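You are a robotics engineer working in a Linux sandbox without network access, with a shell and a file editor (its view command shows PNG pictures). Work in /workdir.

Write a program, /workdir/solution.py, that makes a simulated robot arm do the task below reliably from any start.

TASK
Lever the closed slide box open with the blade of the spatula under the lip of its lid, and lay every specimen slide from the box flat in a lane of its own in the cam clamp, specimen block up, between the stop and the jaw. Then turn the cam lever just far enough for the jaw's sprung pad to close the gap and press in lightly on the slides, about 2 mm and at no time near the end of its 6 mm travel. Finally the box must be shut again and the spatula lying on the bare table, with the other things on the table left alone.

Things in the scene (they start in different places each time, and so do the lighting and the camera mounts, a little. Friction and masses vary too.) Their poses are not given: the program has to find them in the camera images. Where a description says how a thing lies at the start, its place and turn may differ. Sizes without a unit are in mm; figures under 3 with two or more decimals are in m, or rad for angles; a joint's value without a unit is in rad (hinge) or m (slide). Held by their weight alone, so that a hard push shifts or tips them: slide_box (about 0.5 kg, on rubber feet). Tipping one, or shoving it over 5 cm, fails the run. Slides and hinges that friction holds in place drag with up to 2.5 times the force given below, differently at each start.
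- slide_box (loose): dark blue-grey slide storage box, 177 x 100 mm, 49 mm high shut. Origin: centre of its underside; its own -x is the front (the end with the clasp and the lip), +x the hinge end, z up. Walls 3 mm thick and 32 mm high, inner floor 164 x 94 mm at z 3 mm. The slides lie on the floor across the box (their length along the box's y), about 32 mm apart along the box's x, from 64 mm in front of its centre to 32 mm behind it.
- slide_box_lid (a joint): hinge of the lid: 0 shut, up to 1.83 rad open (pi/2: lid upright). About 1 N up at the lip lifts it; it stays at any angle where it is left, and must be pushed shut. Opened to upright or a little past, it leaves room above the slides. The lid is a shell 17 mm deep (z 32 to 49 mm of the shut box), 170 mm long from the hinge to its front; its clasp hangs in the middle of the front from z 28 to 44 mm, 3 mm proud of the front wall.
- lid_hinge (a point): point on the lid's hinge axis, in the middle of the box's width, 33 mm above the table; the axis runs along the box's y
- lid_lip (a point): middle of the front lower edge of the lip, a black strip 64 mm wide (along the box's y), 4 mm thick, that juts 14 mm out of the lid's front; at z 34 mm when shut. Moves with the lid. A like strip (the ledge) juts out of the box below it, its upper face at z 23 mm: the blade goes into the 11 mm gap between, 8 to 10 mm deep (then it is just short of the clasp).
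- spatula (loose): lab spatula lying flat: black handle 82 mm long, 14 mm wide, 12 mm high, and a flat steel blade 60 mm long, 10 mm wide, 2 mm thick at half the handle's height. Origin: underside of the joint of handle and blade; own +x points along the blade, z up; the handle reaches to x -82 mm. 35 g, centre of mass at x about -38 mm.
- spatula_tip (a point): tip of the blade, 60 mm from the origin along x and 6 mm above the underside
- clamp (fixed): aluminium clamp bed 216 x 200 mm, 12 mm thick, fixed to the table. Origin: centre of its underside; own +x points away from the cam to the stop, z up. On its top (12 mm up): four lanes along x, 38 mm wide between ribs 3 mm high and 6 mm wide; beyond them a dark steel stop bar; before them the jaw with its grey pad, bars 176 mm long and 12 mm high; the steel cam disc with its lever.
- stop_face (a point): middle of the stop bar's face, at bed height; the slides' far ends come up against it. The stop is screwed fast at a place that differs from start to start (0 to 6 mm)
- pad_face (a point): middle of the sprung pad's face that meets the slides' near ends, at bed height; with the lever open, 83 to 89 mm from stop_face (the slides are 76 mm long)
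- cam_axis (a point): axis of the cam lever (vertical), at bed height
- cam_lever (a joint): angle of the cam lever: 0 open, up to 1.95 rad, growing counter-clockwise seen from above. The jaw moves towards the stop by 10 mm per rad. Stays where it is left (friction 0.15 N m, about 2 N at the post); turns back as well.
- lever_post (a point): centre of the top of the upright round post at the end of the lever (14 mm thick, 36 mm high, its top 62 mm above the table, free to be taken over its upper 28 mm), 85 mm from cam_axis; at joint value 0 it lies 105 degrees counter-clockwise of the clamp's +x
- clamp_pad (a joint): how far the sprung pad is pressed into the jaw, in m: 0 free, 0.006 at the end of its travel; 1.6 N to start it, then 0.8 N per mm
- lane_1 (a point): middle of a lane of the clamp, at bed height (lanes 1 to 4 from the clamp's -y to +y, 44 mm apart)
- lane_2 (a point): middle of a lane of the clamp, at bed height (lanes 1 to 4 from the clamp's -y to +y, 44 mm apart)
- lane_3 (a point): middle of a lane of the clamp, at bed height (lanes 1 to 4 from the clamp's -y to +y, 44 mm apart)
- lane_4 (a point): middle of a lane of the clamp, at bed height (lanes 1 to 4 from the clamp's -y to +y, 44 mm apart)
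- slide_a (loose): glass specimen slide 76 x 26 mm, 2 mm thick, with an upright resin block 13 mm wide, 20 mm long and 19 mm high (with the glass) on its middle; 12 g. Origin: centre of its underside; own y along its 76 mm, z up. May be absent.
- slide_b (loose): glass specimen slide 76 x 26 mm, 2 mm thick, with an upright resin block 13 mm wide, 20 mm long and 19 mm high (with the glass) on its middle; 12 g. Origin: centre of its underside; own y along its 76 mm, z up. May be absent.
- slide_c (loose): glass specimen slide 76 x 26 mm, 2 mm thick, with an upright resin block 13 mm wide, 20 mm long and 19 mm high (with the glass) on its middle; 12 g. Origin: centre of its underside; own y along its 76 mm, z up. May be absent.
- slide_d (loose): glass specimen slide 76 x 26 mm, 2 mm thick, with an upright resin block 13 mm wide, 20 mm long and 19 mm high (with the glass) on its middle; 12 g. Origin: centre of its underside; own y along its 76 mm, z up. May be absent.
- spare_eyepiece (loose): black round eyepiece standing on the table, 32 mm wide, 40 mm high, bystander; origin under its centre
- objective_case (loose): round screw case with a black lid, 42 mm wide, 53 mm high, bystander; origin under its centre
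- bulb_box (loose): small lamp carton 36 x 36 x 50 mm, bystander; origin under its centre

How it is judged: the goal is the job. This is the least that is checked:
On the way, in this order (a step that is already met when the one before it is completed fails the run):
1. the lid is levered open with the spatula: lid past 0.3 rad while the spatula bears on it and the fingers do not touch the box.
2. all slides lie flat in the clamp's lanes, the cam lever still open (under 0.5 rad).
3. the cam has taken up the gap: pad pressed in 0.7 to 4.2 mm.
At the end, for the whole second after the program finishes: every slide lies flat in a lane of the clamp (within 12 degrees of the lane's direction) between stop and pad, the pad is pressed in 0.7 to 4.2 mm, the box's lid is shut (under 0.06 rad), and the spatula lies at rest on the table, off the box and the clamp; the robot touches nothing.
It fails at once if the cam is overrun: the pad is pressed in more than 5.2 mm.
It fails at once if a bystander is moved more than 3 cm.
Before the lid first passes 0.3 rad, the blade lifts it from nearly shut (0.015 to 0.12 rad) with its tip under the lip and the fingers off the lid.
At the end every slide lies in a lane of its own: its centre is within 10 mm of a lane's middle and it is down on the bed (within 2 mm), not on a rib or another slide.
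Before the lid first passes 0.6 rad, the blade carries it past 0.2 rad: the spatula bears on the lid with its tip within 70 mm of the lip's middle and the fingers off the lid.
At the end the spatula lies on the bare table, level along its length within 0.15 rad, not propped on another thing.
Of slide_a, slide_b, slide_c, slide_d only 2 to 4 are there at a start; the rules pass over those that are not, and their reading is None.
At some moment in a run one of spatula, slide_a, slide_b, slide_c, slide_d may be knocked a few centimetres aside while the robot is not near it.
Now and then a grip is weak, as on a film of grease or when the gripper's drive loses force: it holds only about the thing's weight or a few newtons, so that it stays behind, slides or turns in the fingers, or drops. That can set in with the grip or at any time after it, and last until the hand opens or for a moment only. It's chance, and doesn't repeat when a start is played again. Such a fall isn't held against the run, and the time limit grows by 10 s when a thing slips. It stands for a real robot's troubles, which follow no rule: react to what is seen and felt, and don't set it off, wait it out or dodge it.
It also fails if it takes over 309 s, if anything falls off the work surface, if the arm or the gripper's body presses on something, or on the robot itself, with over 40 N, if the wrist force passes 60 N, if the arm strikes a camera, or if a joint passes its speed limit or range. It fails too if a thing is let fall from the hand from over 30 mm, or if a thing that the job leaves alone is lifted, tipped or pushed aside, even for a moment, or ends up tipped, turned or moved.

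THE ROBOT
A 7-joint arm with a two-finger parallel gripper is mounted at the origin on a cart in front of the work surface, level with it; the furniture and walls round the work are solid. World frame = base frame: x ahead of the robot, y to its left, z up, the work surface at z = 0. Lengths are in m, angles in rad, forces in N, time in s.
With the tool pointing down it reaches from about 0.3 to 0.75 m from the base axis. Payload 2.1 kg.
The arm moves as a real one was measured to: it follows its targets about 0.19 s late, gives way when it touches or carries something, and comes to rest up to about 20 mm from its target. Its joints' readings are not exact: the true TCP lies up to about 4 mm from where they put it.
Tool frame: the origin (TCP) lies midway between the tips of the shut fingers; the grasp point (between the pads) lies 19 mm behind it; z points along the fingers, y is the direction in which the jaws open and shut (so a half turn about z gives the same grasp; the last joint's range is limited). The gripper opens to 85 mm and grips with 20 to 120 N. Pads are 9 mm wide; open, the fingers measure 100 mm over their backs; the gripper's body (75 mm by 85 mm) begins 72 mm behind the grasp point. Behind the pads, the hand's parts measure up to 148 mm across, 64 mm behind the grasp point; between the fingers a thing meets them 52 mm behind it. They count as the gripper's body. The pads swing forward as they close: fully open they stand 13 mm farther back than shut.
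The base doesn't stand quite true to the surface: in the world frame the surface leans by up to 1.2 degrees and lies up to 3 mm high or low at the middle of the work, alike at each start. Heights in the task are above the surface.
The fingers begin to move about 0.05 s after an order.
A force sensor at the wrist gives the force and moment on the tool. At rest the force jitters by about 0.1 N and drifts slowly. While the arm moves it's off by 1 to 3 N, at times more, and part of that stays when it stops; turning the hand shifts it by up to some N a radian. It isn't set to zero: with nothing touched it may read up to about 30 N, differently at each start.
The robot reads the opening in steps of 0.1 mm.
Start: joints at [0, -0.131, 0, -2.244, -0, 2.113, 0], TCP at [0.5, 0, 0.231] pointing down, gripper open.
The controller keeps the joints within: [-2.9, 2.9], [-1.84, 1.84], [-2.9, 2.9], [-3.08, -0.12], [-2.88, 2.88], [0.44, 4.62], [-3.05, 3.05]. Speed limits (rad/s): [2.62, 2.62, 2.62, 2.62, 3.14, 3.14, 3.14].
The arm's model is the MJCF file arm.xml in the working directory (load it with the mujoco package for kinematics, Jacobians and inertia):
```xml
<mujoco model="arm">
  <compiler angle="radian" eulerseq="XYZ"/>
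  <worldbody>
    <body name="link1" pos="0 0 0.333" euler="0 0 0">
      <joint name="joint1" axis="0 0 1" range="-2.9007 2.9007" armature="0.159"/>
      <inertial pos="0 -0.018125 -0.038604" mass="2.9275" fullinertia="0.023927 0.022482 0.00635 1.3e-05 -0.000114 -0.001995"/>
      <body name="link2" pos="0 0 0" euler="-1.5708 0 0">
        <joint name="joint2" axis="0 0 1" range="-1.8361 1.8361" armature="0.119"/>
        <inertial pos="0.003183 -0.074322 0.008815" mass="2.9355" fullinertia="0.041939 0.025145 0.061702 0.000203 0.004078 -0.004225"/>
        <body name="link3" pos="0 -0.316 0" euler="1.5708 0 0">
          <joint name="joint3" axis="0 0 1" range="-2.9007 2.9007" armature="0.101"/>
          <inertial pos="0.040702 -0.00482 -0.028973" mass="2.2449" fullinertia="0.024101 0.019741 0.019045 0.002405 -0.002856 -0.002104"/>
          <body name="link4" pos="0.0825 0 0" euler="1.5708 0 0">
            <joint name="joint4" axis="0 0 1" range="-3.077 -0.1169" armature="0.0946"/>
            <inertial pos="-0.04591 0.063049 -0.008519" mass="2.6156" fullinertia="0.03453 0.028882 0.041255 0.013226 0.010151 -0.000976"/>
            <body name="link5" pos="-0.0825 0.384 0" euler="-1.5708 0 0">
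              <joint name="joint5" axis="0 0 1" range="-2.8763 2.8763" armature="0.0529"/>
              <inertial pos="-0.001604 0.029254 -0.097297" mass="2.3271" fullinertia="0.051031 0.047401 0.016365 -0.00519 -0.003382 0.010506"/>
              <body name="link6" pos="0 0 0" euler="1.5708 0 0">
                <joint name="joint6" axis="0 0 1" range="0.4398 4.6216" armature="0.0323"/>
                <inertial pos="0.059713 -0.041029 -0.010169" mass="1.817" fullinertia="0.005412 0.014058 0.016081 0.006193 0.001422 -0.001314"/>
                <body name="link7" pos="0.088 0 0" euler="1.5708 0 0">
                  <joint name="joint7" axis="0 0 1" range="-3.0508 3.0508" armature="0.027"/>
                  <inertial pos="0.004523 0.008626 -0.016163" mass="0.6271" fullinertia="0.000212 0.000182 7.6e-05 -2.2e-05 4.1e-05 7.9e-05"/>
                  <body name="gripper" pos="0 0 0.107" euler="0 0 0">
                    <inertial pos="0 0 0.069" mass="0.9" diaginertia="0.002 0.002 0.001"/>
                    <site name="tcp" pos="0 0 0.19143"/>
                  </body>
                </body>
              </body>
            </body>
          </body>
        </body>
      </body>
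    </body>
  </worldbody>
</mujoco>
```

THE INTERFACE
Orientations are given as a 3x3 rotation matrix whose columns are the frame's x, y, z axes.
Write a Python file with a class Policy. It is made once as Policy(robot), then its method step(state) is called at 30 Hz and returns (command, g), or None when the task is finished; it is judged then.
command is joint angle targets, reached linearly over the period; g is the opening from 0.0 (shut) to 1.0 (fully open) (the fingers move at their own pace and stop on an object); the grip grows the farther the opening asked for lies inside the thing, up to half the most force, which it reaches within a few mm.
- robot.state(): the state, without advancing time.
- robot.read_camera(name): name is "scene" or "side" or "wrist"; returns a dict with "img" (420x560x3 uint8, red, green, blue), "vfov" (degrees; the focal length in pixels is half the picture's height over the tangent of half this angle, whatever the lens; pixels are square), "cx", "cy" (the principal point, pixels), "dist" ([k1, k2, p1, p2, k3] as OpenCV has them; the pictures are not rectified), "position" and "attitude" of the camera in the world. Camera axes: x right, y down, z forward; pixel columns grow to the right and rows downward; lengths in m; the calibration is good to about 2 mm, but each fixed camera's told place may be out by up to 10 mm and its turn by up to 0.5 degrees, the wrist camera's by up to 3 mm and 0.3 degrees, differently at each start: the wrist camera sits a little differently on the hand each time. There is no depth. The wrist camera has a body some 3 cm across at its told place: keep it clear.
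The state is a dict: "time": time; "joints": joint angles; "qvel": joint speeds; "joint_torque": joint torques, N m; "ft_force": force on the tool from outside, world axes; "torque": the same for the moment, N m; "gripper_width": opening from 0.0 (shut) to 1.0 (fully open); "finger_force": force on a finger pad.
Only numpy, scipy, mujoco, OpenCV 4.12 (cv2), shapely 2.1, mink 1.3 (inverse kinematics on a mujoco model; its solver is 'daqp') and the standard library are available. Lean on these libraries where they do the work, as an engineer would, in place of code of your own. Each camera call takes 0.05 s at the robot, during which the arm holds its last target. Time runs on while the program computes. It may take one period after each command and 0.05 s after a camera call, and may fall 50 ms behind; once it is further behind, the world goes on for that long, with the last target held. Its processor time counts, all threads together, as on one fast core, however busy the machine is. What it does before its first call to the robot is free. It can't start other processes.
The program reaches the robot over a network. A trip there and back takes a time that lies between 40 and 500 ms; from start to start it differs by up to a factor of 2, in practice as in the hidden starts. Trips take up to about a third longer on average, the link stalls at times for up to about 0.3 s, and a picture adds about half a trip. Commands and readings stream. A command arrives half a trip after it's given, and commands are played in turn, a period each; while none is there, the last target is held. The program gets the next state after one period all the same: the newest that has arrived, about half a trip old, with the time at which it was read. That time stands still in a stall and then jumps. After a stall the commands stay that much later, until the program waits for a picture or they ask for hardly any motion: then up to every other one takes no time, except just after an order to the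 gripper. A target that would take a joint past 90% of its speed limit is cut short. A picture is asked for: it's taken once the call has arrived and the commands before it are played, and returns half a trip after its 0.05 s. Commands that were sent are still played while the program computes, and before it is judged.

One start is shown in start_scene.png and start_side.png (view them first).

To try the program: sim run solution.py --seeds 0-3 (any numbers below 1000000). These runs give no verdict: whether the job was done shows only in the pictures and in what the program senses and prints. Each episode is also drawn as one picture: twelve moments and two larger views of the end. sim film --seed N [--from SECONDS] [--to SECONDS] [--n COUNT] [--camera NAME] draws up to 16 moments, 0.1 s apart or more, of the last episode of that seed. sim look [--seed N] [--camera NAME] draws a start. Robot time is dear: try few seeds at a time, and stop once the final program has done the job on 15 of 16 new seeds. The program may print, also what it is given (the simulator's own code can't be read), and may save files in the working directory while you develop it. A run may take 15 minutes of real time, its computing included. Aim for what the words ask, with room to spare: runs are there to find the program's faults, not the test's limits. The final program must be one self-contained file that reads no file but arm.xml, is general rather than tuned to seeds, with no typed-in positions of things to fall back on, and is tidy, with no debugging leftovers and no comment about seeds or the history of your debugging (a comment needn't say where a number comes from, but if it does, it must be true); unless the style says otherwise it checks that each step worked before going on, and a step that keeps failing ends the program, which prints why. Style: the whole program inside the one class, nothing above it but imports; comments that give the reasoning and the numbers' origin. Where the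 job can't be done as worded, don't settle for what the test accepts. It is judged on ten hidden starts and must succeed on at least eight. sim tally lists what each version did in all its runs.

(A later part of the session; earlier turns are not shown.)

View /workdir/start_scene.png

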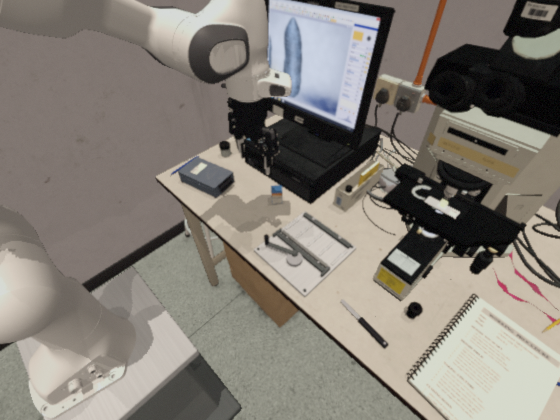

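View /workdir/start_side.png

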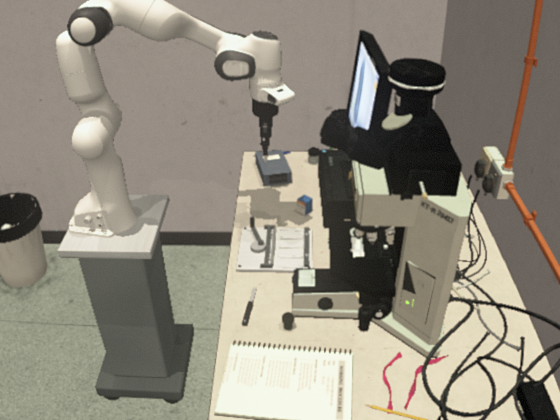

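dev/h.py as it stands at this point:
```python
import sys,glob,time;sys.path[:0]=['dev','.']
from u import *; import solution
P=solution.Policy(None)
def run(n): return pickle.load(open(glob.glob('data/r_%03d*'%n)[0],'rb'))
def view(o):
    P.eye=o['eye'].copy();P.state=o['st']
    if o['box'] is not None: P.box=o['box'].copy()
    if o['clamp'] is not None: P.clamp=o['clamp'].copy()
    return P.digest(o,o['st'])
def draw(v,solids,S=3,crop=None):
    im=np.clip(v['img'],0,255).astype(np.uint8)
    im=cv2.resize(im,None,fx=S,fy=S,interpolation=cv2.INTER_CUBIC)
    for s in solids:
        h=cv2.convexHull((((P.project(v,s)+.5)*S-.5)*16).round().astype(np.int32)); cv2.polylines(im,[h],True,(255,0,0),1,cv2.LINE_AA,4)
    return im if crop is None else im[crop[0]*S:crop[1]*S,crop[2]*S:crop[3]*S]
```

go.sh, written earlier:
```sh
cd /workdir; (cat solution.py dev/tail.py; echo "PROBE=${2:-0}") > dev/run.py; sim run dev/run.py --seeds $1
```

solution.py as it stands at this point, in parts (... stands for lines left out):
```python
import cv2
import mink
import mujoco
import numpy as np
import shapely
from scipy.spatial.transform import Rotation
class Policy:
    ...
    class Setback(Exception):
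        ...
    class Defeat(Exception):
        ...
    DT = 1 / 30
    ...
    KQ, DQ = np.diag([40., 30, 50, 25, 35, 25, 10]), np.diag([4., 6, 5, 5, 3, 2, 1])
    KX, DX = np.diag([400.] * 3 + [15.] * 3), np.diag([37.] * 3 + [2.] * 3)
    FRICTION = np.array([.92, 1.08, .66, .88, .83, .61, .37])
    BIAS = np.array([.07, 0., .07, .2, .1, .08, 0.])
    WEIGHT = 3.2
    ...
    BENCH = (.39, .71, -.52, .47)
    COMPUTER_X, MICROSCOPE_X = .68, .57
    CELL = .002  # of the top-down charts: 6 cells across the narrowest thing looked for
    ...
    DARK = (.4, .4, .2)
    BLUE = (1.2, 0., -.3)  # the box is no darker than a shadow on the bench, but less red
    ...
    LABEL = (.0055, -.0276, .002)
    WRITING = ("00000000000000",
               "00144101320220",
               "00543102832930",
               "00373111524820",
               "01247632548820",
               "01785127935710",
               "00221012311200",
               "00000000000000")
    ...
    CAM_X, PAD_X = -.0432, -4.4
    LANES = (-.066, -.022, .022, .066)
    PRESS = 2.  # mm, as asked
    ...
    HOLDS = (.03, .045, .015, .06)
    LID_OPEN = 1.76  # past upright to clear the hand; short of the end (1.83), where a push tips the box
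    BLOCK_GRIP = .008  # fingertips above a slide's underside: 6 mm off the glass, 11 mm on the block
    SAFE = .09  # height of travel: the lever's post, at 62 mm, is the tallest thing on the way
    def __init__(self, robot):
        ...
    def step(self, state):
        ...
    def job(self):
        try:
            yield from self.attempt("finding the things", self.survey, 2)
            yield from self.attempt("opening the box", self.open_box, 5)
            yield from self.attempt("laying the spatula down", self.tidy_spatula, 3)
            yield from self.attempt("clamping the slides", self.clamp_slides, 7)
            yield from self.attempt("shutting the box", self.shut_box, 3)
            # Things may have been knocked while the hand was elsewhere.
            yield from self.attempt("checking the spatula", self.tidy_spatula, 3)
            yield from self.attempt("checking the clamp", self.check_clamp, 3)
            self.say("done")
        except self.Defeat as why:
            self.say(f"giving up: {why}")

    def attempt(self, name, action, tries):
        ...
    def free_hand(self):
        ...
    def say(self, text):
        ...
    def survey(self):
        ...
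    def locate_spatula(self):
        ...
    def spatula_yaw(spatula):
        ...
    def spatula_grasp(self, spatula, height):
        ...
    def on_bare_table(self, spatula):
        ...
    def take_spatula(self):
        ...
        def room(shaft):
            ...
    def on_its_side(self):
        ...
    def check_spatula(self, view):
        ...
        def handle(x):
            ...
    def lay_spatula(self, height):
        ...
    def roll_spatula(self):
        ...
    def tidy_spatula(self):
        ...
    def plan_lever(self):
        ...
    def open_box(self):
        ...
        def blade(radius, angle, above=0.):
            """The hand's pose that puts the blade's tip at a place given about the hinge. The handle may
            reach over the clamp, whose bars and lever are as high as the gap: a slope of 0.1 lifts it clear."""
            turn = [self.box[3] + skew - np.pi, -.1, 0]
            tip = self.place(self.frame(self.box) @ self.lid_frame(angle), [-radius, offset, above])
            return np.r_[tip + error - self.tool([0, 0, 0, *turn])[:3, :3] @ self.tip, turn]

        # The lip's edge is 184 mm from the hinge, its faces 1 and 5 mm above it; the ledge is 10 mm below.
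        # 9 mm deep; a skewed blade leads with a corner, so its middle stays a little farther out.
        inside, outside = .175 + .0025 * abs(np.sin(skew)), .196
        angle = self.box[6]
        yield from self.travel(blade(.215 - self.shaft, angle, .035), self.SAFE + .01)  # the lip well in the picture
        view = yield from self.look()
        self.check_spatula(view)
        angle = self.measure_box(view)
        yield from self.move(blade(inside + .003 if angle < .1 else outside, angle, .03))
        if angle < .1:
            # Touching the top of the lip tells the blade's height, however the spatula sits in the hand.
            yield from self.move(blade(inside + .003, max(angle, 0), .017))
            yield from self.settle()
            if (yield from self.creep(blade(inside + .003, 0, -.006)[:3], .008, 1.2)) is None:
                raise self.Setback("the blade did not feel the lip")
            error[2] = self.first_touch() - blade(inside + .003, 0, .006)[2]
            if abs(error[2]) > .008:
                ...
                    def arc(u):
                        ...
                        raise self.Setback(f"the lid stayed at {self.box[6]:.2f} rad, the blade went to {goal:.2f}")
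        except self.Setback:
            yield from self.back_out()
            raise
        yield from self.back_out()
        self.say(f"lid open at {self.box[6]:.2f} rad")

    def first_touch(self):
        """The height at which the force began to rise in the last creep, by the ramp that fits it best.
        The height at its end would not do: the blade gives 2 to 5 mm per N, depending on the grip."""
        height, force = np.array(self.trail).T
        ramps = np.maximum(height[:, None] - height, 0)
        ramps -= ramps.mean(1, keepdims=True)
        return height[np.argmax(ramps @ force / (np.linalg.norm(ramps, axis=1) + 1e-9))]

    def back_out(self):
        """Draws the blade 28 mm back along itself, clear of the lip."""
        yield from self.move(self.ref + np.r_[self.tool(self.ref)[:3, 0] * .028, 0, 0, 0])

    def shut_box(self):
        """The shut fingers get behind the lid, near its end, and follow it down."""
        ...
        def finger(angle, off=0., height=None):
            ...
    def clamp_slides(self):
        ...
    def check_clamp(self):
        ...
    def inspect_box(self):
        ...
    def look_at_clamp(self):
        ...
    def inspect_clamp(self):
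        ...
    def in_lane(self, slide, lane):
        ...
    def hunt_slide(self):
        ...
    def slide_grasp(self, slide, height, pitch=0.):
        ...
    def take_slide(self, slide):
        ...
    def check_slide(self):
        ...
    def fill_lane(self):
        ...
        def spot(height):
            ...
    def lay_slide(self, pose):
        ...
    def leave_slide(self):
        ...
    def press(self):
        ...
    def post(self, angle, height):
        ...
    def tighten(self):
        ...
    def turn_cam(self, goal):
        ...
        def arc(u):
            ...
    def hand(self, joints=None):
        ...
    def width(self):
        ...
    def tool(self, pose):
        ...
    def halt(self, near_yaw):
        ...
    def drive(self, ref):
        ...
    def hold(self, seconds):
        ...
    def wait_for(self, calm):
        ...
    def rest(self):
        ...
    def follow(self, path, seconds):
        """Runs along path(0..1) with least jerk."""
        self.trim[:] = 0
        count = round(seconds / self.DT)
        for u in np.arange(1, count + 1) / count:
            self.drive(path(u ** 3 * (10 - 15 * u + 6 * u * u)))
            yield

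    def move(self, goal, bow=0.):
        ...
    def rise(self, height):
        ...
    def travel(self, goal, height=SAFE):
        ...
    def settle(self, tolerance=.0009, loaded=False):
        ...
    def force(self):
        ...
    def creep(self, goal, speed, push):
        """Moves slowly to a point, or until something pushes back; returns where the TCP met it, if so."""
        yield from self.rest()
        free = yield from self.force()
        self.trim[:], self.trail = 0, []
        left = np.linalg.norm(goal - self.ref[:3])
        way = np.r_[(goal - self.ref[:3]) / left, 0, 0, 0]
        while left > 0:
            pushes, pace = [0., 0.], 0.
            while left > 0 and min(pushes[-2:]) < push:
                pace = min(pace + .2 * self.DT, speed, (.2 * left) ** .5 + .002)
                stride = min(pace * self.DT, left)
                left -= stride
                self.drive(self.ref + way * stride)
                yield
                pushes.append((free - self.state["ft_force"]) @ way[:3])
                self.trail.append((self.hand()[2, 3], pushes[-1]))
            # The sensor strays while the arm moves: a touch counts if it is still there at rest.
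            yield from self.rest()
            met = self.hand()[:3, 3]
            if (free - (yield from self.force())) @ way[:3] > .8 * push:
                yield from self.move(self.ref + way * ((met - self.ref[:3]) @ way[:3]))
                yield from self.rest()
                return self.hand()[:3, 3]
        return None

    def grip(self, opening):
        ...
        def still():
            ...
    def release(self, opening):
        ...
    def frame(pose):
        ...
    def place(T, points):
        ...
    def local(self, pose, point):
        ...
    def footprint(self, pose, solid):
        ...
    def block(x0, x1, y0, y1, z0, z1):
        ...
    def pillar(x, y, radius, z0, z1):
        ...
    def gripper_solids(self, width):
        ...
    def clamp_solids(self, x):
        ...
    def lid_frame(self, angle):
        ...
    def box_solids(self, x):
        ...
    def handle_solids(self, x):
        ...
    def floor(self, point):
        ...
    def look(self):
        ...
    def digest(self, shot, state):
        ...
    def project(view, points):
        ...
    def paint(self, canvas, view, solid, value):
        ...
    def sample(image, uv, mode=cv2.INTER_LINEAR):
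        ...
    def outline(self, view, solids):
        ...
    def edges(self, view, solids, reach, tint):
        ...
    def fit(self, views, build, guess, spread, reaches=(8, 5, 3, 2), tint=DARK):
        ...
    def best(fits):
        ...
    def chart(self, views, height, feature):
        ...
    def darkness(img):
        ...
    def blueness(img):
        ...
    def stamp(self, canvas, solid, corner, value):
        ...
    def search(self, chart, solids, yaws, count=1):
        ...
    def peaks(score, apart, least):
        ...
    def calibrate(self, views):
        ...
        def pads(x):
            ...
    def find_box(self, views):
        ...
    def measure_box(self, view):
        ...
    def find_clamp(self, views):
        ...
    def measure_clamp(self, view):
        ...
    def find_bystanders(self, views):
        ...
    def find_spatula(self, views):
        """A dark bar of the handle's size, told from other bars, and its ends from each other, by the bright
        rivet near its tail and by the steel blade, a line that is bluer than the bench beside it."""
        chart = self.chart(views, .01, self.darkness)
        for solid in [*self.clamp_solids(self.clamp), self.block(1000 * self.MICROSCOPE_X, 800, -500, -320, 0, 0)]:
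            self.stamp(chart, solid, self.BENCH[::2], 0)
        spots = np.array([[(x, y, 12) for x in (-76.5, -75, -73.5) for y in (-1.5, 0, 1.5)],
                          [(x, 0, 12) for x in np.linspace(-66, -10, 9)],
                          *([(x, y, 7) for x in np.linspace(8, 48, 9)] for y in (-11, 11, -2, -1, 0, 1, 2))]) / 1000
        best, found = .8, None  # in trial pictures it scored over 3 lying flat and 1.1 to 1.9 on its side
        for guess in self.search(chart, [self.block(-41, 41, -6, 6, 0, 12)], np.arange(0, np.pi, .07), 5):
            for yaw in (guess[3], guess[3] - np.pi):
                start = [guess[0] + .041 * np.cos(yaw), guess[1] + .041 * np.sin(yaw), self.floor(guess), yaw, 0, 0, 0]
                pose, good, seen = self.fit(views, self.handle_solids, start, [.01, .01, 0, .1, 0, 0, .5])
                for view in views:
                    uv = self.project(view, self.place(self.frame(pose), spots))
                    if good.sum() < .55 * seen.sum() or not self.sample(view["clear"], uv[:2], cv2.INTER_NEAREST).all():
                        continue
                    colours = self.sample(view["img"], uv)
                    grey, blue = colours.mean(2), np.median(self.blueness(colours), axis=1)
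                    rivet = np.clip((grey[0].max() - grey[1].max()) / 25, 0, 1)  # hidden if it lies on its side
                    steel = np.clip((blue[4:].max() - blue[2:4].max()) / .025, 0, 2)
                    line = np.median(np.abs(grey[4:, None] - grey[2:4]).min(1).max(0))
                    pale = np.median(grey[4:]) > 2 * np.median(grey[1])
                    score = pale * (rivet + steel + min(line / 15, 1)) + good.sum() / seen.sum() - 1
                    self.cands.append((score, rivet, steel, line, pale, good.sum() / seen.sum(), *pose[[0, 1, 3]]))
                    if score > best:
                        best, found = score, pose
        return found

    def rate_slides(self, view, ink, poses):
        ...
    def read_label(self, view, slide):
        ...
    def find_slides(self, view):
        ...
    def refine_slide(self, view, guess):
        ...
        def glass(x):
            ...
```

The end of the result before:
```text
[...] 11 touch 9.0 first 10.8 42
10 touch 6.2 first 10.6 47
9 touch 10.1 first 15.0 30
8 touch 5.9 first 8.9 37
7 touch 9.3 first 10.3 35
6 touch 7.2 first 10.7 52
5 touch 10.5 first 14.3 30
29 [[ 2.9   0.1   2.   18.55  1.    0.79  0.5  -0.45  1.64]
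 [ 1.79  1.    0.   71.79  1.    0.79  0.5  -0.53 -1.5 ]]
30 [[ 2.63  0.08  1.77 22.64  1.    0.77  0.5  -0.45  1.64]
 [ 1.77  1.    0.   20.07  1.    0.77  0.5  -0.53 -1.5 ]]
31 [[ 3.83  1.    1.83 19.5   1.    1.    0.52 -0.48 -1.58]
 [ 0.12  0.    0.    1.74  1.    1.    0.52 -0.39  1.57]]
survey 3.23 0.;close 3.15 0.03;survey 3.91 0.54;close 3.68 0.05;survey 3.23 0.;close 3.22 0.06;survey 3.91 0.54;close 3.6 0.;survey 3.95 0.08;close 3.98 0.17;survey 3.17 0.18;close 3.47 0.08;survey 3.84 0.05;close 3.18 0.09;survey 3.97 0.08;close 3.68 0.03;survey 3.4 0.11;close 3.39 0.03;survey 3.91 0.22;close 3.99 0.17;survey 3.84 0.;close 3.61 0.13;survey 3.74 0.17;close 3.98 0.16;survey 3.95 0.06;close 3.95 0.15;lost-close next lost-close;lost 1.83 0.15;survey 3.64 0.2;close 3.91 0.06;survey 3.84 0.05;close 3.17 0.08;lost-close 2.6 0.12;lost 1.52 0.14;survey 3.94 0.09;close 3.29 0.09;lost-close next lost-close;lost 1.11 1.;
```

```bash
cd /workdir && python - <<'E'
import sys;sys.path.insert(0,'dev')
from h import *
for n in (9,5,6,13,43):
    log,pics,notes=run(n)
    for t,_,goal,r in notes:
        if r is not None and .02<goal[2]<.05 and goal[1]>-.05 and t<70 and r[2]-goal[2]>.003:
            L=[(st['time'],P.hand(st['joints'])[2,3]-goal[2],st['ft_force'][2]) for st,*_ in log if t-3.0<st['time']<t+1.5]
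            L=np.array(L);f0=np.median(L[:8,2])
            print(n,'touch %.1f'%((r-goal)[2]*1e3),' '.join('%.1f/%.1f'%(z*1e3,f-f0) for _,z,f in [L[i:i+4].mean(0) for i in range(0,len(L)-3,4)]))
E
```

```text
9 touch 10.1 25.4/-0.0 22.1/-0.0 17.3/-0.9 15.3/-1.1 15.3/-0.8 15.2/-0.7 15.0/-0.7 15.0/-0.7 15.0/-0.6 14.5/-0.5 13.5/-0.3 12.4/-0.3 11.4/-0.2 10.4/0.1 9.8/0.5 9.4/0.8 9.0/0.8 9.0/0.7 9.0/0.7 9.0/0.7 9.2/0.6 9.9/0.2 10.1/0.0 10.1/0.0 11.2/-0.8 15.4/-0.5 16.5/-0.6 16.5/-0.7 16.5/-0.7 16.3/-0.2 12.2/0.4 3.8/0.3 1.6/0.2
5 touch 10.5 15.0/0.1 15.2/-0.1 15.6/0.2 15.9/0.1 15.9/0.1 15.9/0.1 15.9/0.1 15.9/0.1 15.8/0.1 14.6/0.1 12.8/0.5 11.5/0.5 10.7/0.9 10.2/1.3 9.8/1.7 9.2/2.1 9.0/2.1 9.0/2.2 9.0/2.1 9.0/2.1 9.8/1.8 10.4/1.4 10.5/1.3 10.5/1.3 10.7/0.8 14.3/0.3 17.2/0.3 17.3/0.4 17.2/0.1 17.2/0.0 14.9/0.8 6.3/0.0 1.0/-0.4
6 touch 7.2 15.8/0.0 15.8/0.0 15.5/0.1 14.1/-0.1 12.7/-0.1 11.5/-0.0 10.4/0.2 9.7/0.3 9.6/0.4 8.7/0.7 8.3/0.9 8.2/0.9 7.7/1.1 6.8/1.4 6.1/1.5 5.4/1.9 4.7/2.0 4.5/2.1 4.6/2.0 4.6/2.1 5.0/1.7 6.5/1.5 7.2/1.2 7.2/1.2 7.8/0.3 11.7/0.2 14.2/-0.2 13.8/-0.4 13.7/-0.2 13.7/0.0 11.8/0.6 3.4/-0.4 -2.1/-0.9
13 touch 9.3 15.7/0.0 15.8/-0.0 15.8/-0.1 16.0/-0.0 16.1/-0.1 16.1/-0.1 15.6/0.1 14.0/0.0 12.7/-0.3 11.5/-0.2 10.6/0.0 9.9/0.3 9.5/0.7 8.9/1.1 8.3/1.5 7.7/1.9 7.4/2.1 7.4/2.1 7.4/2.1 7.4/2.0 8.0/1.7 9.2/0.9 9.3/0.8 9.3/0.8 9.9/0.2 14.0/0.3 16.0/-0.0 15.7/-0.0 15.3/-0.2 15.1/0.2 12.6/0.5 3.8/-0.8 -0.3/-0.7
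43 touch 5.9 16.0/0.1 15.8/-0.0 15.7/0.1 15.7/0.0 15.3/0.1 14.1/0.1 13.1/0.3 12.1/0.4 11.1/0.4 10.2/0.5 9.3/0.8 8.6/0.9 7.8/1.0 7.0/1.2 6.2/1.1 5.5/1.3 4.7/1.5 4.5/1.6 4.5/1.6 4.5/1.6 4.6/1.4 5.5/1.3 5.9/1.2 5.9/1.1 7.6/0.2 12.0/0.6 12.7/0.0 12.4/0.3 12.0/0.2 11.6/0.2 7.3/0.4 -0.7/-0.1 -4.2/0.1
43 touch 5.9 15.7/0.0 15.7/0.0 15.7/0.1 15.1/0.0 14.0/0.1 13.0/0.0 12.0/0.0 10.9/0.1 9.9/0.1 9.0/0.3 8.3/0.4 7.6/0.5 6.8/0.7 6.0/1.0 5.2/1.3 4.5/1.4 4.2/1.5 4.2/1.6 4.2/1.6 4.6/1.2 5.7/1.1 5.9/0.9 5.9/0.9 7.7/0.2 12.4/0.3 13.0/-0.3 12.9/-0.2 12.6/0.2 12.2/0.6 7.1/0.5 -0.8/-0.5 -4.1/-0.2 -4.1/0.0
```

```bash
cd /workdir && python - <<'E'
s=open('solution.py').read()
def rep(a,b):
    global s
    assert s.count(a)==1,a
    s=s.replace(a,b)
a=s.index("    def first_touch");b=s.index("    def back_out");s=s[:a]+s[b:]
rep("self.trim[:], self.trail = 0, []","self.trim[:] = 0")
rep("                self.trail.append((self.hand()[2, 3], pushes[-1]))\n","")
rep("""            if (yield from self.creep(blade(inside + .003, 0, -.006)[:3], .008, 1.2)) is None:
                raise self.Setback("the blade did not feel the lip")
            error[2] = self.first_touch() - blade(inside + .003, 0, .006)[2]
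""","""            touch = yield from self.creep(blade(inside + .003, 0, -.006)[:3], .008, 1.2)
            if touch is None:
                raise self.Setback("the blade did not feel the lip")
            # Its middle is 6 mm above the hinge as it meets the lip; until that is felt it gives 1.5 to 5 mm.
            error[2] = touch[2] - blade(inside + .003, 0, .003)[2]
""")
rep("abs(error[2]) > .008","abs(error[2]) > .009")
rep("blade(inside + .003, max(angle, 0), .017)","blade(inside + .003, max(angle, 0), .016)")
rep("over 3 lying flat and 1.1 to 1.9 on its side","over 3 lying flat and 1.1 to 2.6 on its side")
open('solution.py','w').write(s)
t=open('dev/tail.py').read()
a=t.index("    def first_touch");b=t.index("    def dump");t=t[:a]+t[b:];open('dev/tail.py','w').write(t)
E
PROBE=1 sh dev/go.sh 105,114 "" a "clamping the slides" > a.txt 2>&1 & sleep 1;  sh dev/go.sh 15-18 "" b > b.txt 2>&1; wait; cat a.txt; grep -v "laid in" b.txt; sim tally | tail -3
```

```text
seed 105: ran (74.31 s, 3.98 s of it while the program computed)
  peaks (forces smoothed over 0.04 s; joint_speed as a share of its limit): {'wrist_N': 4.55, 'joint_speed': 0.66}
  printed:
       18.9 #4 touch 1.5 16.1 [-0.9  1. ]
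      22.0 s  opening the box: the spatula is not in the hand
       30.3 #6 touch 1.5 16.1 [-1.5  0.3]
       40.9 #8 touch 1.2 10.9 [-0.1  0.2]
       51.0 #8 GAP -5.5086912317593235 4.465559618810615
      62.2 s  lid open at 1.75 rad
      72.8 s  giving up: STOP
    lids [0.002, 0.179, 0.421, 0.998, 1.746] count 0 lag 0.21 box [0.5458 0.2317 1.5172] clamp [ 0.5311 -0.1094 -0.0361  0.0701 80.8716] carton [[0.614, 0.086], [0.498, -0.488]] spat [ 0.5238 -0.402   1.8419] [ 0.5196 -0.403   1.8616]
    saved 46
seed 114: ran (62.73 s, 3.26 s of it while the program computed)
  peaks (forces smoothed over 0.04 s; joint_speed as a share of its limit): {'wrist_N': 4.41, 'joint_speed': 0.66}
  printed:
       17.3 #4 touch 1.5 15.1 [-0.7  0.8]
       29.2 #6 touch 1.2 9.1 [-0.2 -0.1]
       39.7 #6 GAP -5.899132224445908 5.1507868577649605
      51.0 s  lid open at 1.75 rad
      61.2 s  giving up: STOP
    lids [-0.003, 0.163, 0.404, 1.08, 1.752] count 0 lag 0.21 box [0.4934 0.2984 1.8544] clamp [ 0.5512 -0.1706 -0.155   0.1613 84.6793] carton [[0.598, 0.092], [0.516, -0.4]] spat [ 0.4758 -0.3623  1.4925] [ 0.4751 -0.3614  1.4733]
    saved 45
seed 105 drawn, picture: /workdir/pics/film_50_105.png
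seed 114 drawn, picture: /workdir/pics/film_50_114.png
2 run
seed 15: ran (183.7 s, 7.29 s of it while the program computed)
  peaks (forces smoothed over 0.04 s; joint_speed as a share of its limit): {'wrist_N': 8.53, 'joint_speed': 0.66}
  printed:
       18.5 #4 touch 1.5 15.9 [-1.1  1. ]
       30.2 #6 touch 1.2 10.9 [-0.  1.]
      45.2 s  lid open at 1.74 rad
       59.5 #12 box (-62 -4 -1) (-30 6 2) (-4 -4 3) (34 -3 3)
       81.8 #16 box (-30 6 2) (-3 -4 3) (34 -3 2)
       101.9 #20 box (-3 -4 2) (34 -3 2)
       122.1 #24 box (34 -3 2)
       141.6 #28 box
       159.3 #30 lever 1.322 stop 83.73 direct 1.71 geom 1.79
       159.3 #30 lanes {2: (-0.8, -0.0), 3: (-0.7, -0.1), 1: (-0.7, -0.0), 0: (-0.8, 0.5)} astray []
     159.3 s  4 slides clamped, pad pressed in 1.8 mm
       171.6 #31 touch 5 14.8 [-0.4  0.2]
     174.0 s  lid shut at -0.002 rad
       181.8 #34 lever 1.322 stop 83.79 direct 1.71 geom 1.73
       181.8 #34 lanes {2: (-0.9, 0.4), 1: (-0.7, 0.3), 3: (-0.8, -0.2), 0: (-0.8, 0.4)} astray []
     181.8 s  done
    lids [-0.013, 0.174, 0.409, 0.998, 1.736, 1.741, -0.002] count 4 lag 0.24 box [0.5739 0.2693 1.3962] clamp [ 0.5394 -0.0451  0.0252  1.3224 83.7938] carton [[0.598, 0.112], [0.514, -0.476]] spat [ 0.5078 -0.3524  1.4302] [ 0.5051 -0.3512  1.4372]
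    saved 48
seed 16: stopped at 20.34 s: the program stopped with an error, or used up its computing time (20.34 s, 1.18 s of it while the program computed)
  peaks (forces smoothed over 0.04 s; joint_speed as a share of its limit): {'wrist_N': 1.74, 'joint_speed': 0.66}
  printed:
    Traceback (most recent call last):
      File "/workdir/dev/runb.py", line 1274, in step
        if o is None: s.dump()
                      ~~~~~~^^
      File "/workdir/dev/runb.py", line 1252, in dump
        print('lids', getattr(s, 'lids', None), 'count', s.slide_count, 'lag %.2f' % np.median(s.lags), 'box', s.box[[0, 1, 3]], 'clamp', s.clamp[[0, 1, 3, 6, 7]], 'carton', np.round(s.bystanders, 3).tolist(), 'spat', s.home[[0, 1, 3]], s.spatula[[0, 1, 3]])
                                                                                                                                                                                                                          ~~~~~~^^^^^^^^^^^
    TypeError: 'NoneType' object is not subscriptable
       9.2 s  finding the things: the spatula is not to be seen
      20.3 s  finding the things: the spatula is not to be seen
      20.3 s  giving up: finding the things failed 2 times, last because the spatula is not to be seen
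seed 17: ran (183.92 s, 7.94 s of it while the program computed)
  peaks (forces smoothed over 0.04 s; joint_speed as a share of its limit): {'wrist_N': 10.39, 'joint_speed': 0.65}
  printed:
       19.2 #4 touch 1.5 14.3 [-1.1  0.9]
      22.1 s  opening the box: the grip on the spatula is too weak to lever with
       30.4 #5 touch 1.5 8.4 [-0.3  0.2]
       39.2 #6 touch 1.5 14.3 [-1.   0.7]
       50.4 #8 touch 1.2 13.0 [-0.4 -0. ]
      65.3 s  lid open at 1.73 rad
       78.9 #14 scores [1.89 1.61 1.37]
       78.9 #14 box (-26 7 2) (-0 7 2) (33 3 -2)
       100.5 #18 scores [1.94 1.39]
       100.5 #18 box (0 7 2) (33 3 -2)
       121.6 #22 scores [1.39]
       121.6 #22 box (33 3 -1)
       142.0 #26 box
       159.6 #28 lever 1.295 stop 83.41 direct 1.97 geom 1.84
       159.6 #28 lanes {0: (-0.8, 1.1), 1: (-1.0, 1.0), 2: (-1.0, 0.5)} astray []
     159.6 s  3 slides clamped, pad pressed in 1.9 mm
       172.3 #29 touch 5 15.5 [ 0.  -0.6]
     174.6 s  lid shut at 0.012 rad
       182.3 #32 lever 1.295 stop 83.40 direct 1.97 geom 1.85
       182.3 #32 lanes {0: (-0.9, 0.6), 2: (-1.1, 0.6), 1: (-1.1, 1.2)} astray []
     182.3 s  done
    lids [-0.003, 0.182, 0.422, 0.995, 1.733, 1.744, 0.012] count 3 lag 0.23 box [0.5824 0.2362 1.4941] clamp [ 0.5201 -0.1187 -0.0926  1.2951 83.4024] carton [[0.628, 0.062], [0.542, -0.39]] spat [ 0.4726 -0.317   1.4647] [ 0.4714 -0.3156  1.4639]
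    saved 47
seed 18: ran (196.34 s, 7.58 s of it while the program computed)
  peaks (forces smoothed over 0.04 s; joint_speed as a share of its limit): {'wrist_N': 9.92, 'joint_speed': 0.66}
  printed:
       20.0 #4 touch 1.5 14.4 [-1.1  1.1]
       32.3 #6 touch 1.2 13.4 [-0.1 -0.1]
      49.0 s  opening the box: the lid stayed at 1.61 rad, the blade went to 1.76
       72.0 #11 touch 1.5 14.4 [-1.1  1.1]
      87.1 s  lid open at 1.81 rad
       103.9 #15 box (-32 -3 1) (-0 7 -8)
       128.1 #19 box (-0 7 -8)
       150.2 #23 box
       170.0 #25 lever 1.146 stop 81.89 direct 2.07 geom 1.87
       170.0 #25 lanes {0: (-1.1, 0.8), 1: (-1.1, -0.1)} astray []
     170.0 s  2 slides clamped, pad pressed in 2.0 mm
       183.7 #26 touch 5 14.8 [0.3 0.4]
     186.4 s  lid shut at 0.007 rad
       194.7 #29 lever 1.146 stop 81.90 direct 2.02 geom 1.86
       194.7 #29 scores [1.89 1.28]
       194.7 #29 lanes {0: (-1.1, 0.8), 1: (-1.1, 0.1)} astray []
     194.7 s  done
    lids [-0.005, 0.186, 0.424, 0.988, 1.609, 1.809, 1.844, 0.007] count 2 lag 0.31 box [0.5623 0.3007 1.411 ] clamp [ 0.5154 -0.1273  0.0135  1.146  81.8996] carton [[0.6, 0.046], [0.542, -0.446]] spat [ 0.4479 -0.3661  1.6523] [ 0.4457 -0.3648  1.6578]
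    saved 49
seed 15 drawn, picture: /workdir/pics/film_54_15.png
seed 16 drawn, picture: /workdir/pics/film_54_16.png
seed 17 drawn, picture: /workdir/pics/film_54_17.png
seed 18 drawn, picture: /workdir/pics/film_54_18.png
4 run
version 18, dev/runb.py: 4 runs, on seeds 15-18; peak wrist force 10 N, highest fall 1 mm, largest shift of a thing to be left alone 0 mm
version 19, dev/runa.py: 2 runs, on seeds 105,114; peak wrist force 4 N, highest fall 0 mm, largest shift of a thing to be left alone 0 mm
The program as it stands hasn't run.
```

```bash
cd /workdir && cat > dev/t16.py <<'E'
from h import *
ims=[]
for n,i in eval(sys.argv[1]):
    o=run(n)[1][i];v=view(o)
    guesses = [np.r_[P.box[:6], angle] for angle in np.arange(0, 1.85, .09)]
    fits = sorted((P.fit([v], P.box_solids, g, [.002, .002, 0, .01, 0, 0, .05], (10, 6, 3, 2), P.BLUE) for g in guesses),key=lambda f:f[2].sum()-3*f[1].sum())
    print(n,i,[(round(float(f[0][6]),2),f[1].astype(int).tolist(),f[2].tolist()) for f in fits[:5]])
    ims.append(cv2.resize(draw(v,P.box_solids(fits[0][0]),2),(840,630),interpolation=cv2.INTER_AREA))
ims+=[ims[0]*0]*(-len(ims)%2)
save('m2.png',np.vstack([np.hstack(ims[i:i+2]) for i in range(0,len(ims),2)]))
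E
python dev/t16.py '(49,10),(49,13),(49,26),(49,29)'; sim film --seed 16 --from 8 --to 9.4 --n 2 --camera wrist
```

View /workdir/m2.png

View /workdir/pics/film_54_16.png

```text
49 10 [(-0.12, [65, 0, 74, 0], [94, 0, 97, 3]), (-0.11, [61, 0, 73, 0], [92, 0, 96, 3]), (-0.1, [55, 0, 78, 0], [92, 0, 97, 3]), (1.61, [58, 0, 85, 1], [123, 8, 89, 5]), (1.69, [38, 0, 90, 1], [123, 0, 98, 4])]
49 13 [(1.81, [84, 0, 83, 0], [124, 0, 85, 3]), (-0.13, [53, 0, 75, 0], [90, 0, 98, 2]), (-0.11, [51, 0, 75, 0], [90, 0, 97, 3]), (1.72, [46, 0, 82, 0], [117, 0, 87, 3]), (-0.07, [40, 0, 71, 0], [91, 0, 93, 3])]
49 26 [(1.84, [94, 32, 61, 0], [124, 32, 62, 0]), (-0.05, [61, 0, 70, 0], [92, 0, 70, 0]), (0.08, [62, 0, 61, 0], [94, 0, 61, 0]), (0.29, [59, 0, 28, 0], [94, 0, 28, 0]), (0.37, [57, 0, 28, 0], [93, 0, 28, 0])]
49 29 [(0.0, [0, 0, 0, 0], [0, 0, 0, 0]), (0.09, [0, 0, 0, 0], [0, 0, 0, 0]), (0.18, [0, 0, 0, 0], [0, 0, 0, 0]), (0.27, [0, 0, 0, 0], [0, 0, 0, 0]), (0.36, [0, 0, 0, 0], [0, 0, 0, 0])]
picture: /workdir/pics/part_4_16.png
```

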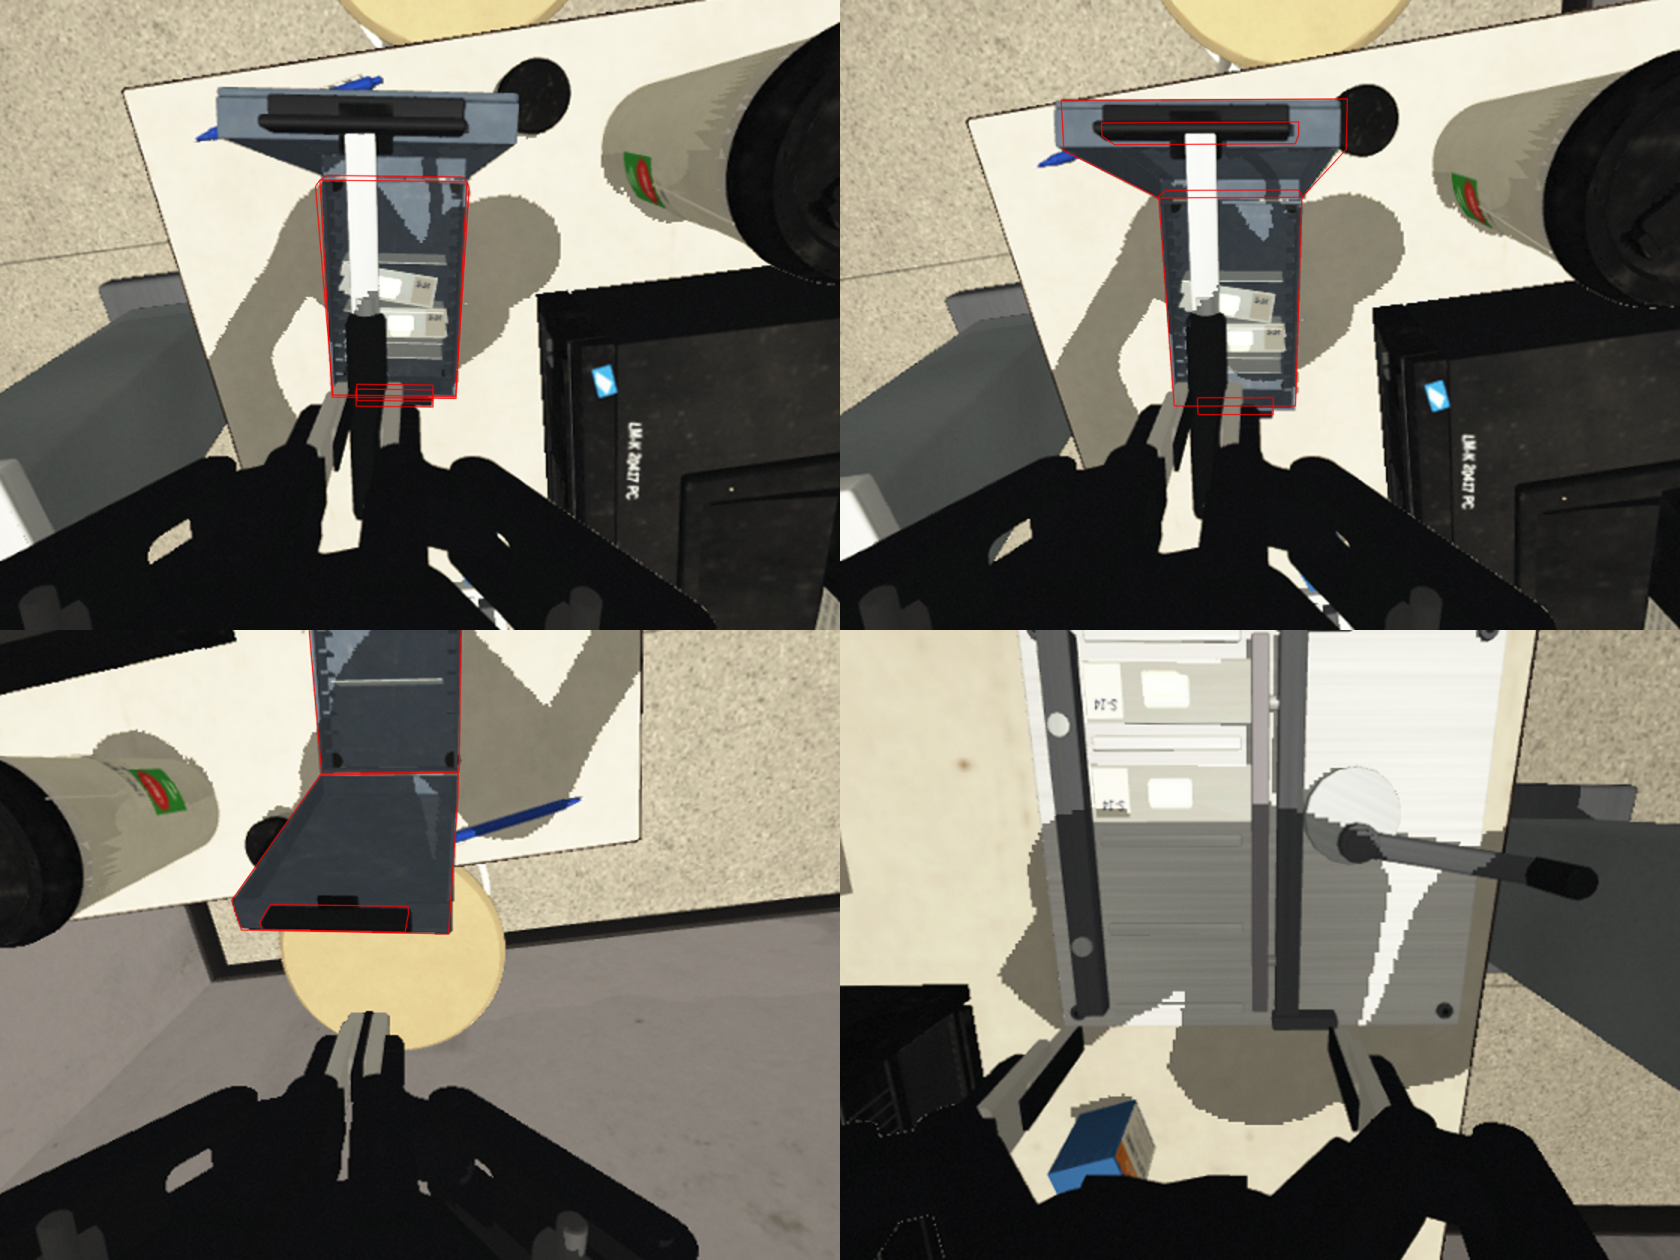

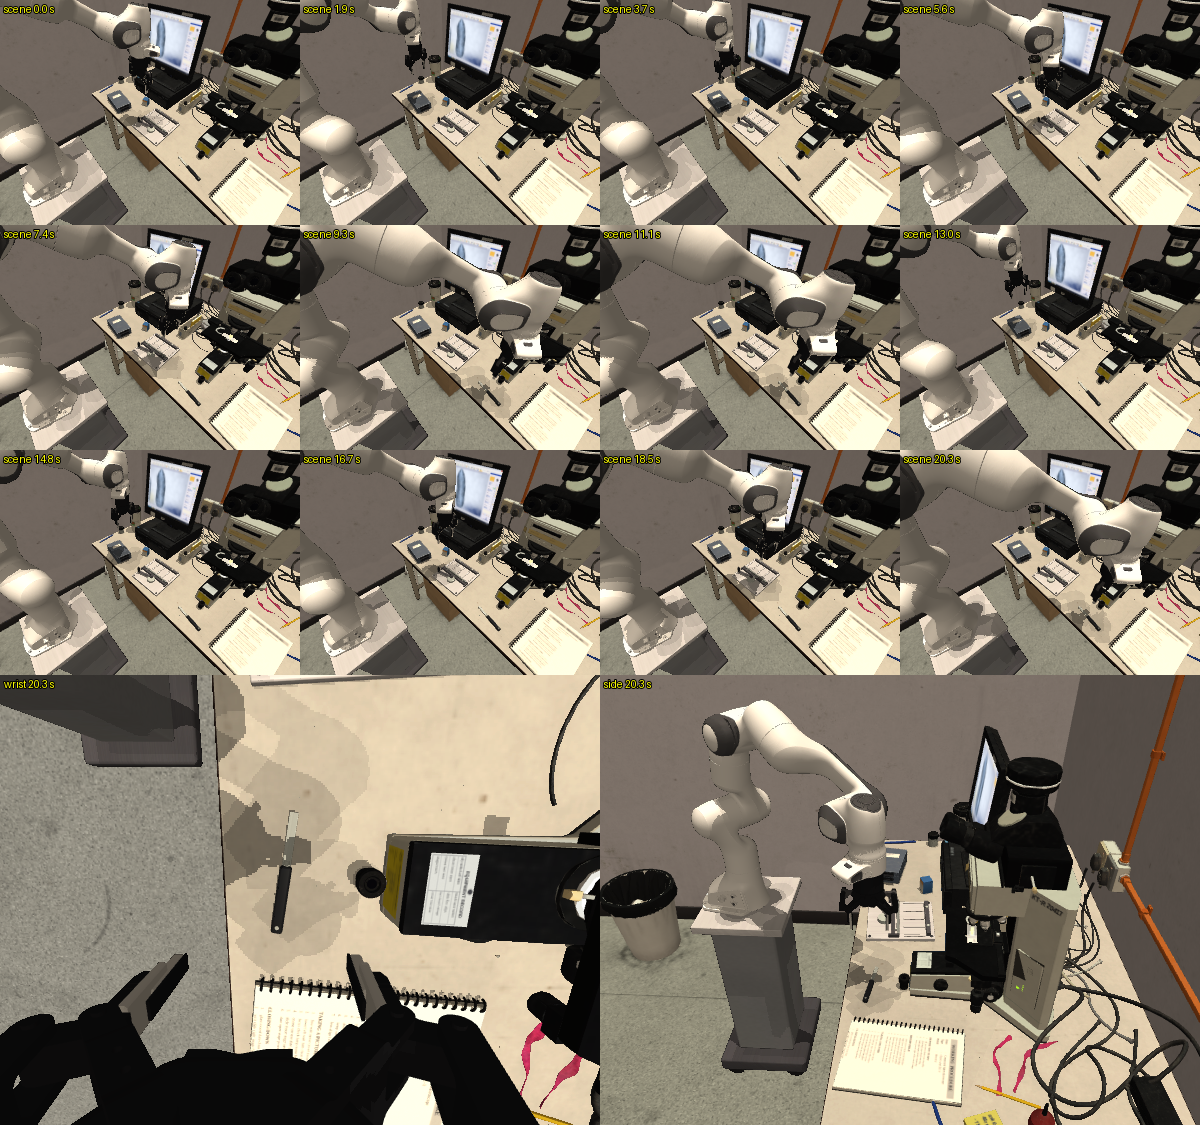

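```bash
cd /workdir && sed -i "s/'spat', s.home\[\[0, 1, 3\]\], s.spatula\[\[0, 1, 3\]\])/'spat', *[x[[0, 1, 3]] for x in (s.home, s.spatula) if x is not None])/" dev/tail.py && cat > dev/t17.py <<'E'
from h import *
def mb(v,sp):
    guesses = [np.r_[P.box[:6], angle] for angle in np.arange(0, 1.85, .09)]
    fits = sorted((P.fit([v], P.box_solids, g, sp, (10, 6, 3, 2), P.BLUE) for g in guesses),key=lambda f:f[2].sum()-3*f[1].sum())
    fits=[f for f in fits if f[0][6]>-.04];f=fits[0];o=[g for g in fits if abs(g[0][6]-f[0][6])>.1][0]
    sc=lambda f:3*f[1].sum()-f[2].sum()
    return '%.2f(%.2f,r%+.3f,m%3d)'%(f[0][6],f[1].sum()/f[2].sum(),f[0][5],sc(f)-sc(o))
for n in (5,6,7,8,9,10,11,12,13,14,42,44,48,49):
    pics=run(n)[1];out=[]
    for i in (7,10):
      for sp in ([.002,.002,0,.01,0,0,.05],[.002,.002,0,.01,0,.015,.05]):
        out.append(mb(view(pics[i]),sp))
    print(n,*out)
E
python dev/t17.py; sh dev/go.sh 16 "" a "opening the box" | tail -6
```

```bash
cd /workdir && cat > dev/t18.py <<'E'
from h import *
out=pickle.load(open('data/cands.pkl','rb'))
sel=[k for k,o in enumerate(out) if .4<o[0]<.8]
true={k for k,o in enumerate(out) if o[0]>=.8}|{sel[i] for i in [*range(32),33,37,38,40,48,52]}
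runs={};views={}
def V(n,i):
    if (n,i) not in views:
        if n not in runs: runs[n]=run(n)[1]
        views[n,i]=view(runs[n][i])
    return views[n,i]
def rl(v,g,f):
    w=dict(v,img=np.dstack([f(v['img'])]*3).astype(np.float32));return P.read_label(w,g)
fs=dict(grey=lambda i:i[...,:2].mean(2),chroma=lambda i:-(i[...,2]+10)/(i[...,:2].mean(2)+10),diff=lambda i:i[...,:2].mean(2)-i[...,2],
 hat=lambda i:-cv2.morphologyEx(i[...,:2].mean(2),cv2.MORPH_BLACKHAT,np.ones((7,7))))
R={k:np.array([rl(V(*o[1:3]),o[3],f) if o[0]>.4 else 0 for o in out]) for k,f in fs.items()}
R['max']=np.maximum(R['grey'],R['chroma']);R['mean']=(R['grey']+R['chroma'])/2
b=np.array([o[0] for o in out]);t=np.array([k in true for k in range(len(out))])
for k,r in R.items(): print(k,'true',np.sort((b+r)[t])[:6].round(2),'false',np.sort((b+r)[~t])[::-1][:6].round(2),'ncc true',np.sort(r[t])[:4].round(2))
v=view(run(49)[1][29]);P.scores=[];sl=P.find_slides(v);print(P.scores,[[round(float(rl(v,g,f)),2) for f in fs.values()] for g in sl])
v=view(run(47)[1][22]);P.scores=[];sl=P.find_slides(v);print(P.scores,[[round(float(rl(v,g,f)),2) for f in fs.values()] for g in sl])
v=view(run(13)[1][12]);P.scores=[];sl=P.find_slides(v);print(P.scores,[[round(float(rl(v,g,f)),2) for f in fs.values()] for g in sl])
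E
python dev/t18.py
```

```text
5 0.19(0.84,r+0.000,m182) 0.19(0.85,r-0.008,m186) 1.74(0.81,r+0.000,m261) 1.74(0.90,r-0.009,m311)
6 0.17(0.90,r+0.000,m122) 0.17(0.97,r-0.011,m145) 1.70(0.57,r+0.000,m114) 1.77(0.62,r-0.014,m132)
7 0.18(0.83,r+0.000,m155) 0.18(0.85,r-0.011,m166) 1.69(0.67,r+0.000,m131) 1.68(0.72,r-0.010,m134)
8 0.16(0.73,r+0.000,m145) 0.16(0.70,r-0.004,m133) 1.69(0.61,r+0.000,m127) 1.68(0.63,r-0.012,m137)
9 0.17(0.85,r+0.000,m133) 0.17(0.85,r-0.009,m133) 1.73(0.81,r+0.000,m164) 1.73(0.90,r-0.013,m211)
10 0.14(0.70,r+0.000,m 94) 0.14(0.70,r-0.001,m 56) 1.69(0.52,r+0.000,m 51) 1.69(0.50,r-0.008,m 41)
11 0.18(0.89,r+0.000,m201) 0.18(0.90,r-0.006,m170) 1.73(0.50,r+0.000,m 42) 1.73(0.54,r-0.010,m 65)
12 0.17(0.86,r+0.000,m177) 0.17(0.92,r-0.012,m200) 1.65(0.64,r+0.000,m115) 1.72(0.72,r-0.017,m181)
13 0.19(0.89,r+0.000,m178) 0.19(0.89,r-0.006,m181) 1.69(0.59,r+0.000,m121) 1.68(0.66,r-0.011,m137)
14 0.18(0.74,r+0.000,m130) 0.18(0.86,r-0.013,m144) 1.68(0.60,r+0.000,m120) 1.68(0.65,r-0.014,m137)
42 0.18(0.91,r+0.000,m246) 0.18(0.91,r-0.008,m249) 1.73(0.83,r+0.000,m236) 1.73(0.88,r-0.012,m265)
44 0.16(0.85,r+0.000,m132) 0.16(0.86,r-0.008,m156) 1.75(0.83,r+0.000,m260) 1.75(0.92,r-0.017,m229)
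48 0.17(0.76,r+0.000,m195) 0.17(0.76,r-0.005,m194) 1.74(0.79,r+0.000,m235) 1.73(0.87,r-0.015,m297)
49 0.19(0.94,r+0.000,m282) 0.19(0.96,r-0.012,m291) 1.61(0.64,r+0.000,m106) 1.61(0.64,r+0.004,m 91)
      21.0 s  finding the things: the spatula is not to be seen
      21.0 s  giving up: finding the things failed 2 times, last because the spatula is not to be seen
    lids None count 0 lag 0.26 box [0.4803 0.2211 1.4168] clamp [ 0.5321 -0.0966  0.0492  0.018  81.4133] carton [[0.616, 0.092], [0.55, -0.394]] spat
    saved 50
seed 16 drawn, picture: /workdir/pics/film_55_16.png
1 run
```

```text
grey true [1.3  1.41 1.41 1.42 1.42 1.42] false [1.16 1.14 1.11 1.11 1.06 1.06] ncc true [0.38 0.44 0.45 0.46]
chroma true [0.83 0.85 0.86 0.87 0.88 0.94] false [1.1  1.06 1.03 1.03 1.03 1.03] ncc true [0.1  0.12 0.13 0.13]
diff true [0.68 0.69 0.7  0.76 0.76 0.77] false [1.11 1.07 1.06 1.06 1.04 1.03] ncc true [-0.04 -0.03 -0.02  0.03]
hat true [1.47 1.48 1.53 1.55 1.55 1.57] false [1.25 1.22 1.18 1.15 1.12 1.11] ncc true [0.61 0.64 0.7  0.75]
max true [1.43 1.47 1.48 1.53 1.55 1.57] false [1.16 1.14 1.11 1.11 1.06 1.06] ncc true [0.51 0.72 0.74 0.76]
mean true [1.21 1.23 1.23 1.24 1.26 1.27] false [1.11 1.1  1.07 1.05 1.03 1.01] ncc true [0.48 0.49 0.5  0.51]
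[np.float64(1.8883278369903564), np.float64(1.2833204898569317)] [[0.92, 0.73, 0.79, 0.92], [0.34, 0.68, 0.77, 0.58]]
[np.float64(1.3869700498051114)] [[0.48, 0.32, 0.33, 0.72]]
[np.float64(1.771428435174288), np.float64(1.7493334134380274), np.float64(1.7390113976369022), np.float64(1.350741858891567)] [[0.87, 0.7, 0.7, 0.87], [0.89, 0.71, 0.71, 0.89], [0.89, 0.71, 0.71, 0.89], [0.58, 0.78, 0.79, 0.79]]
```

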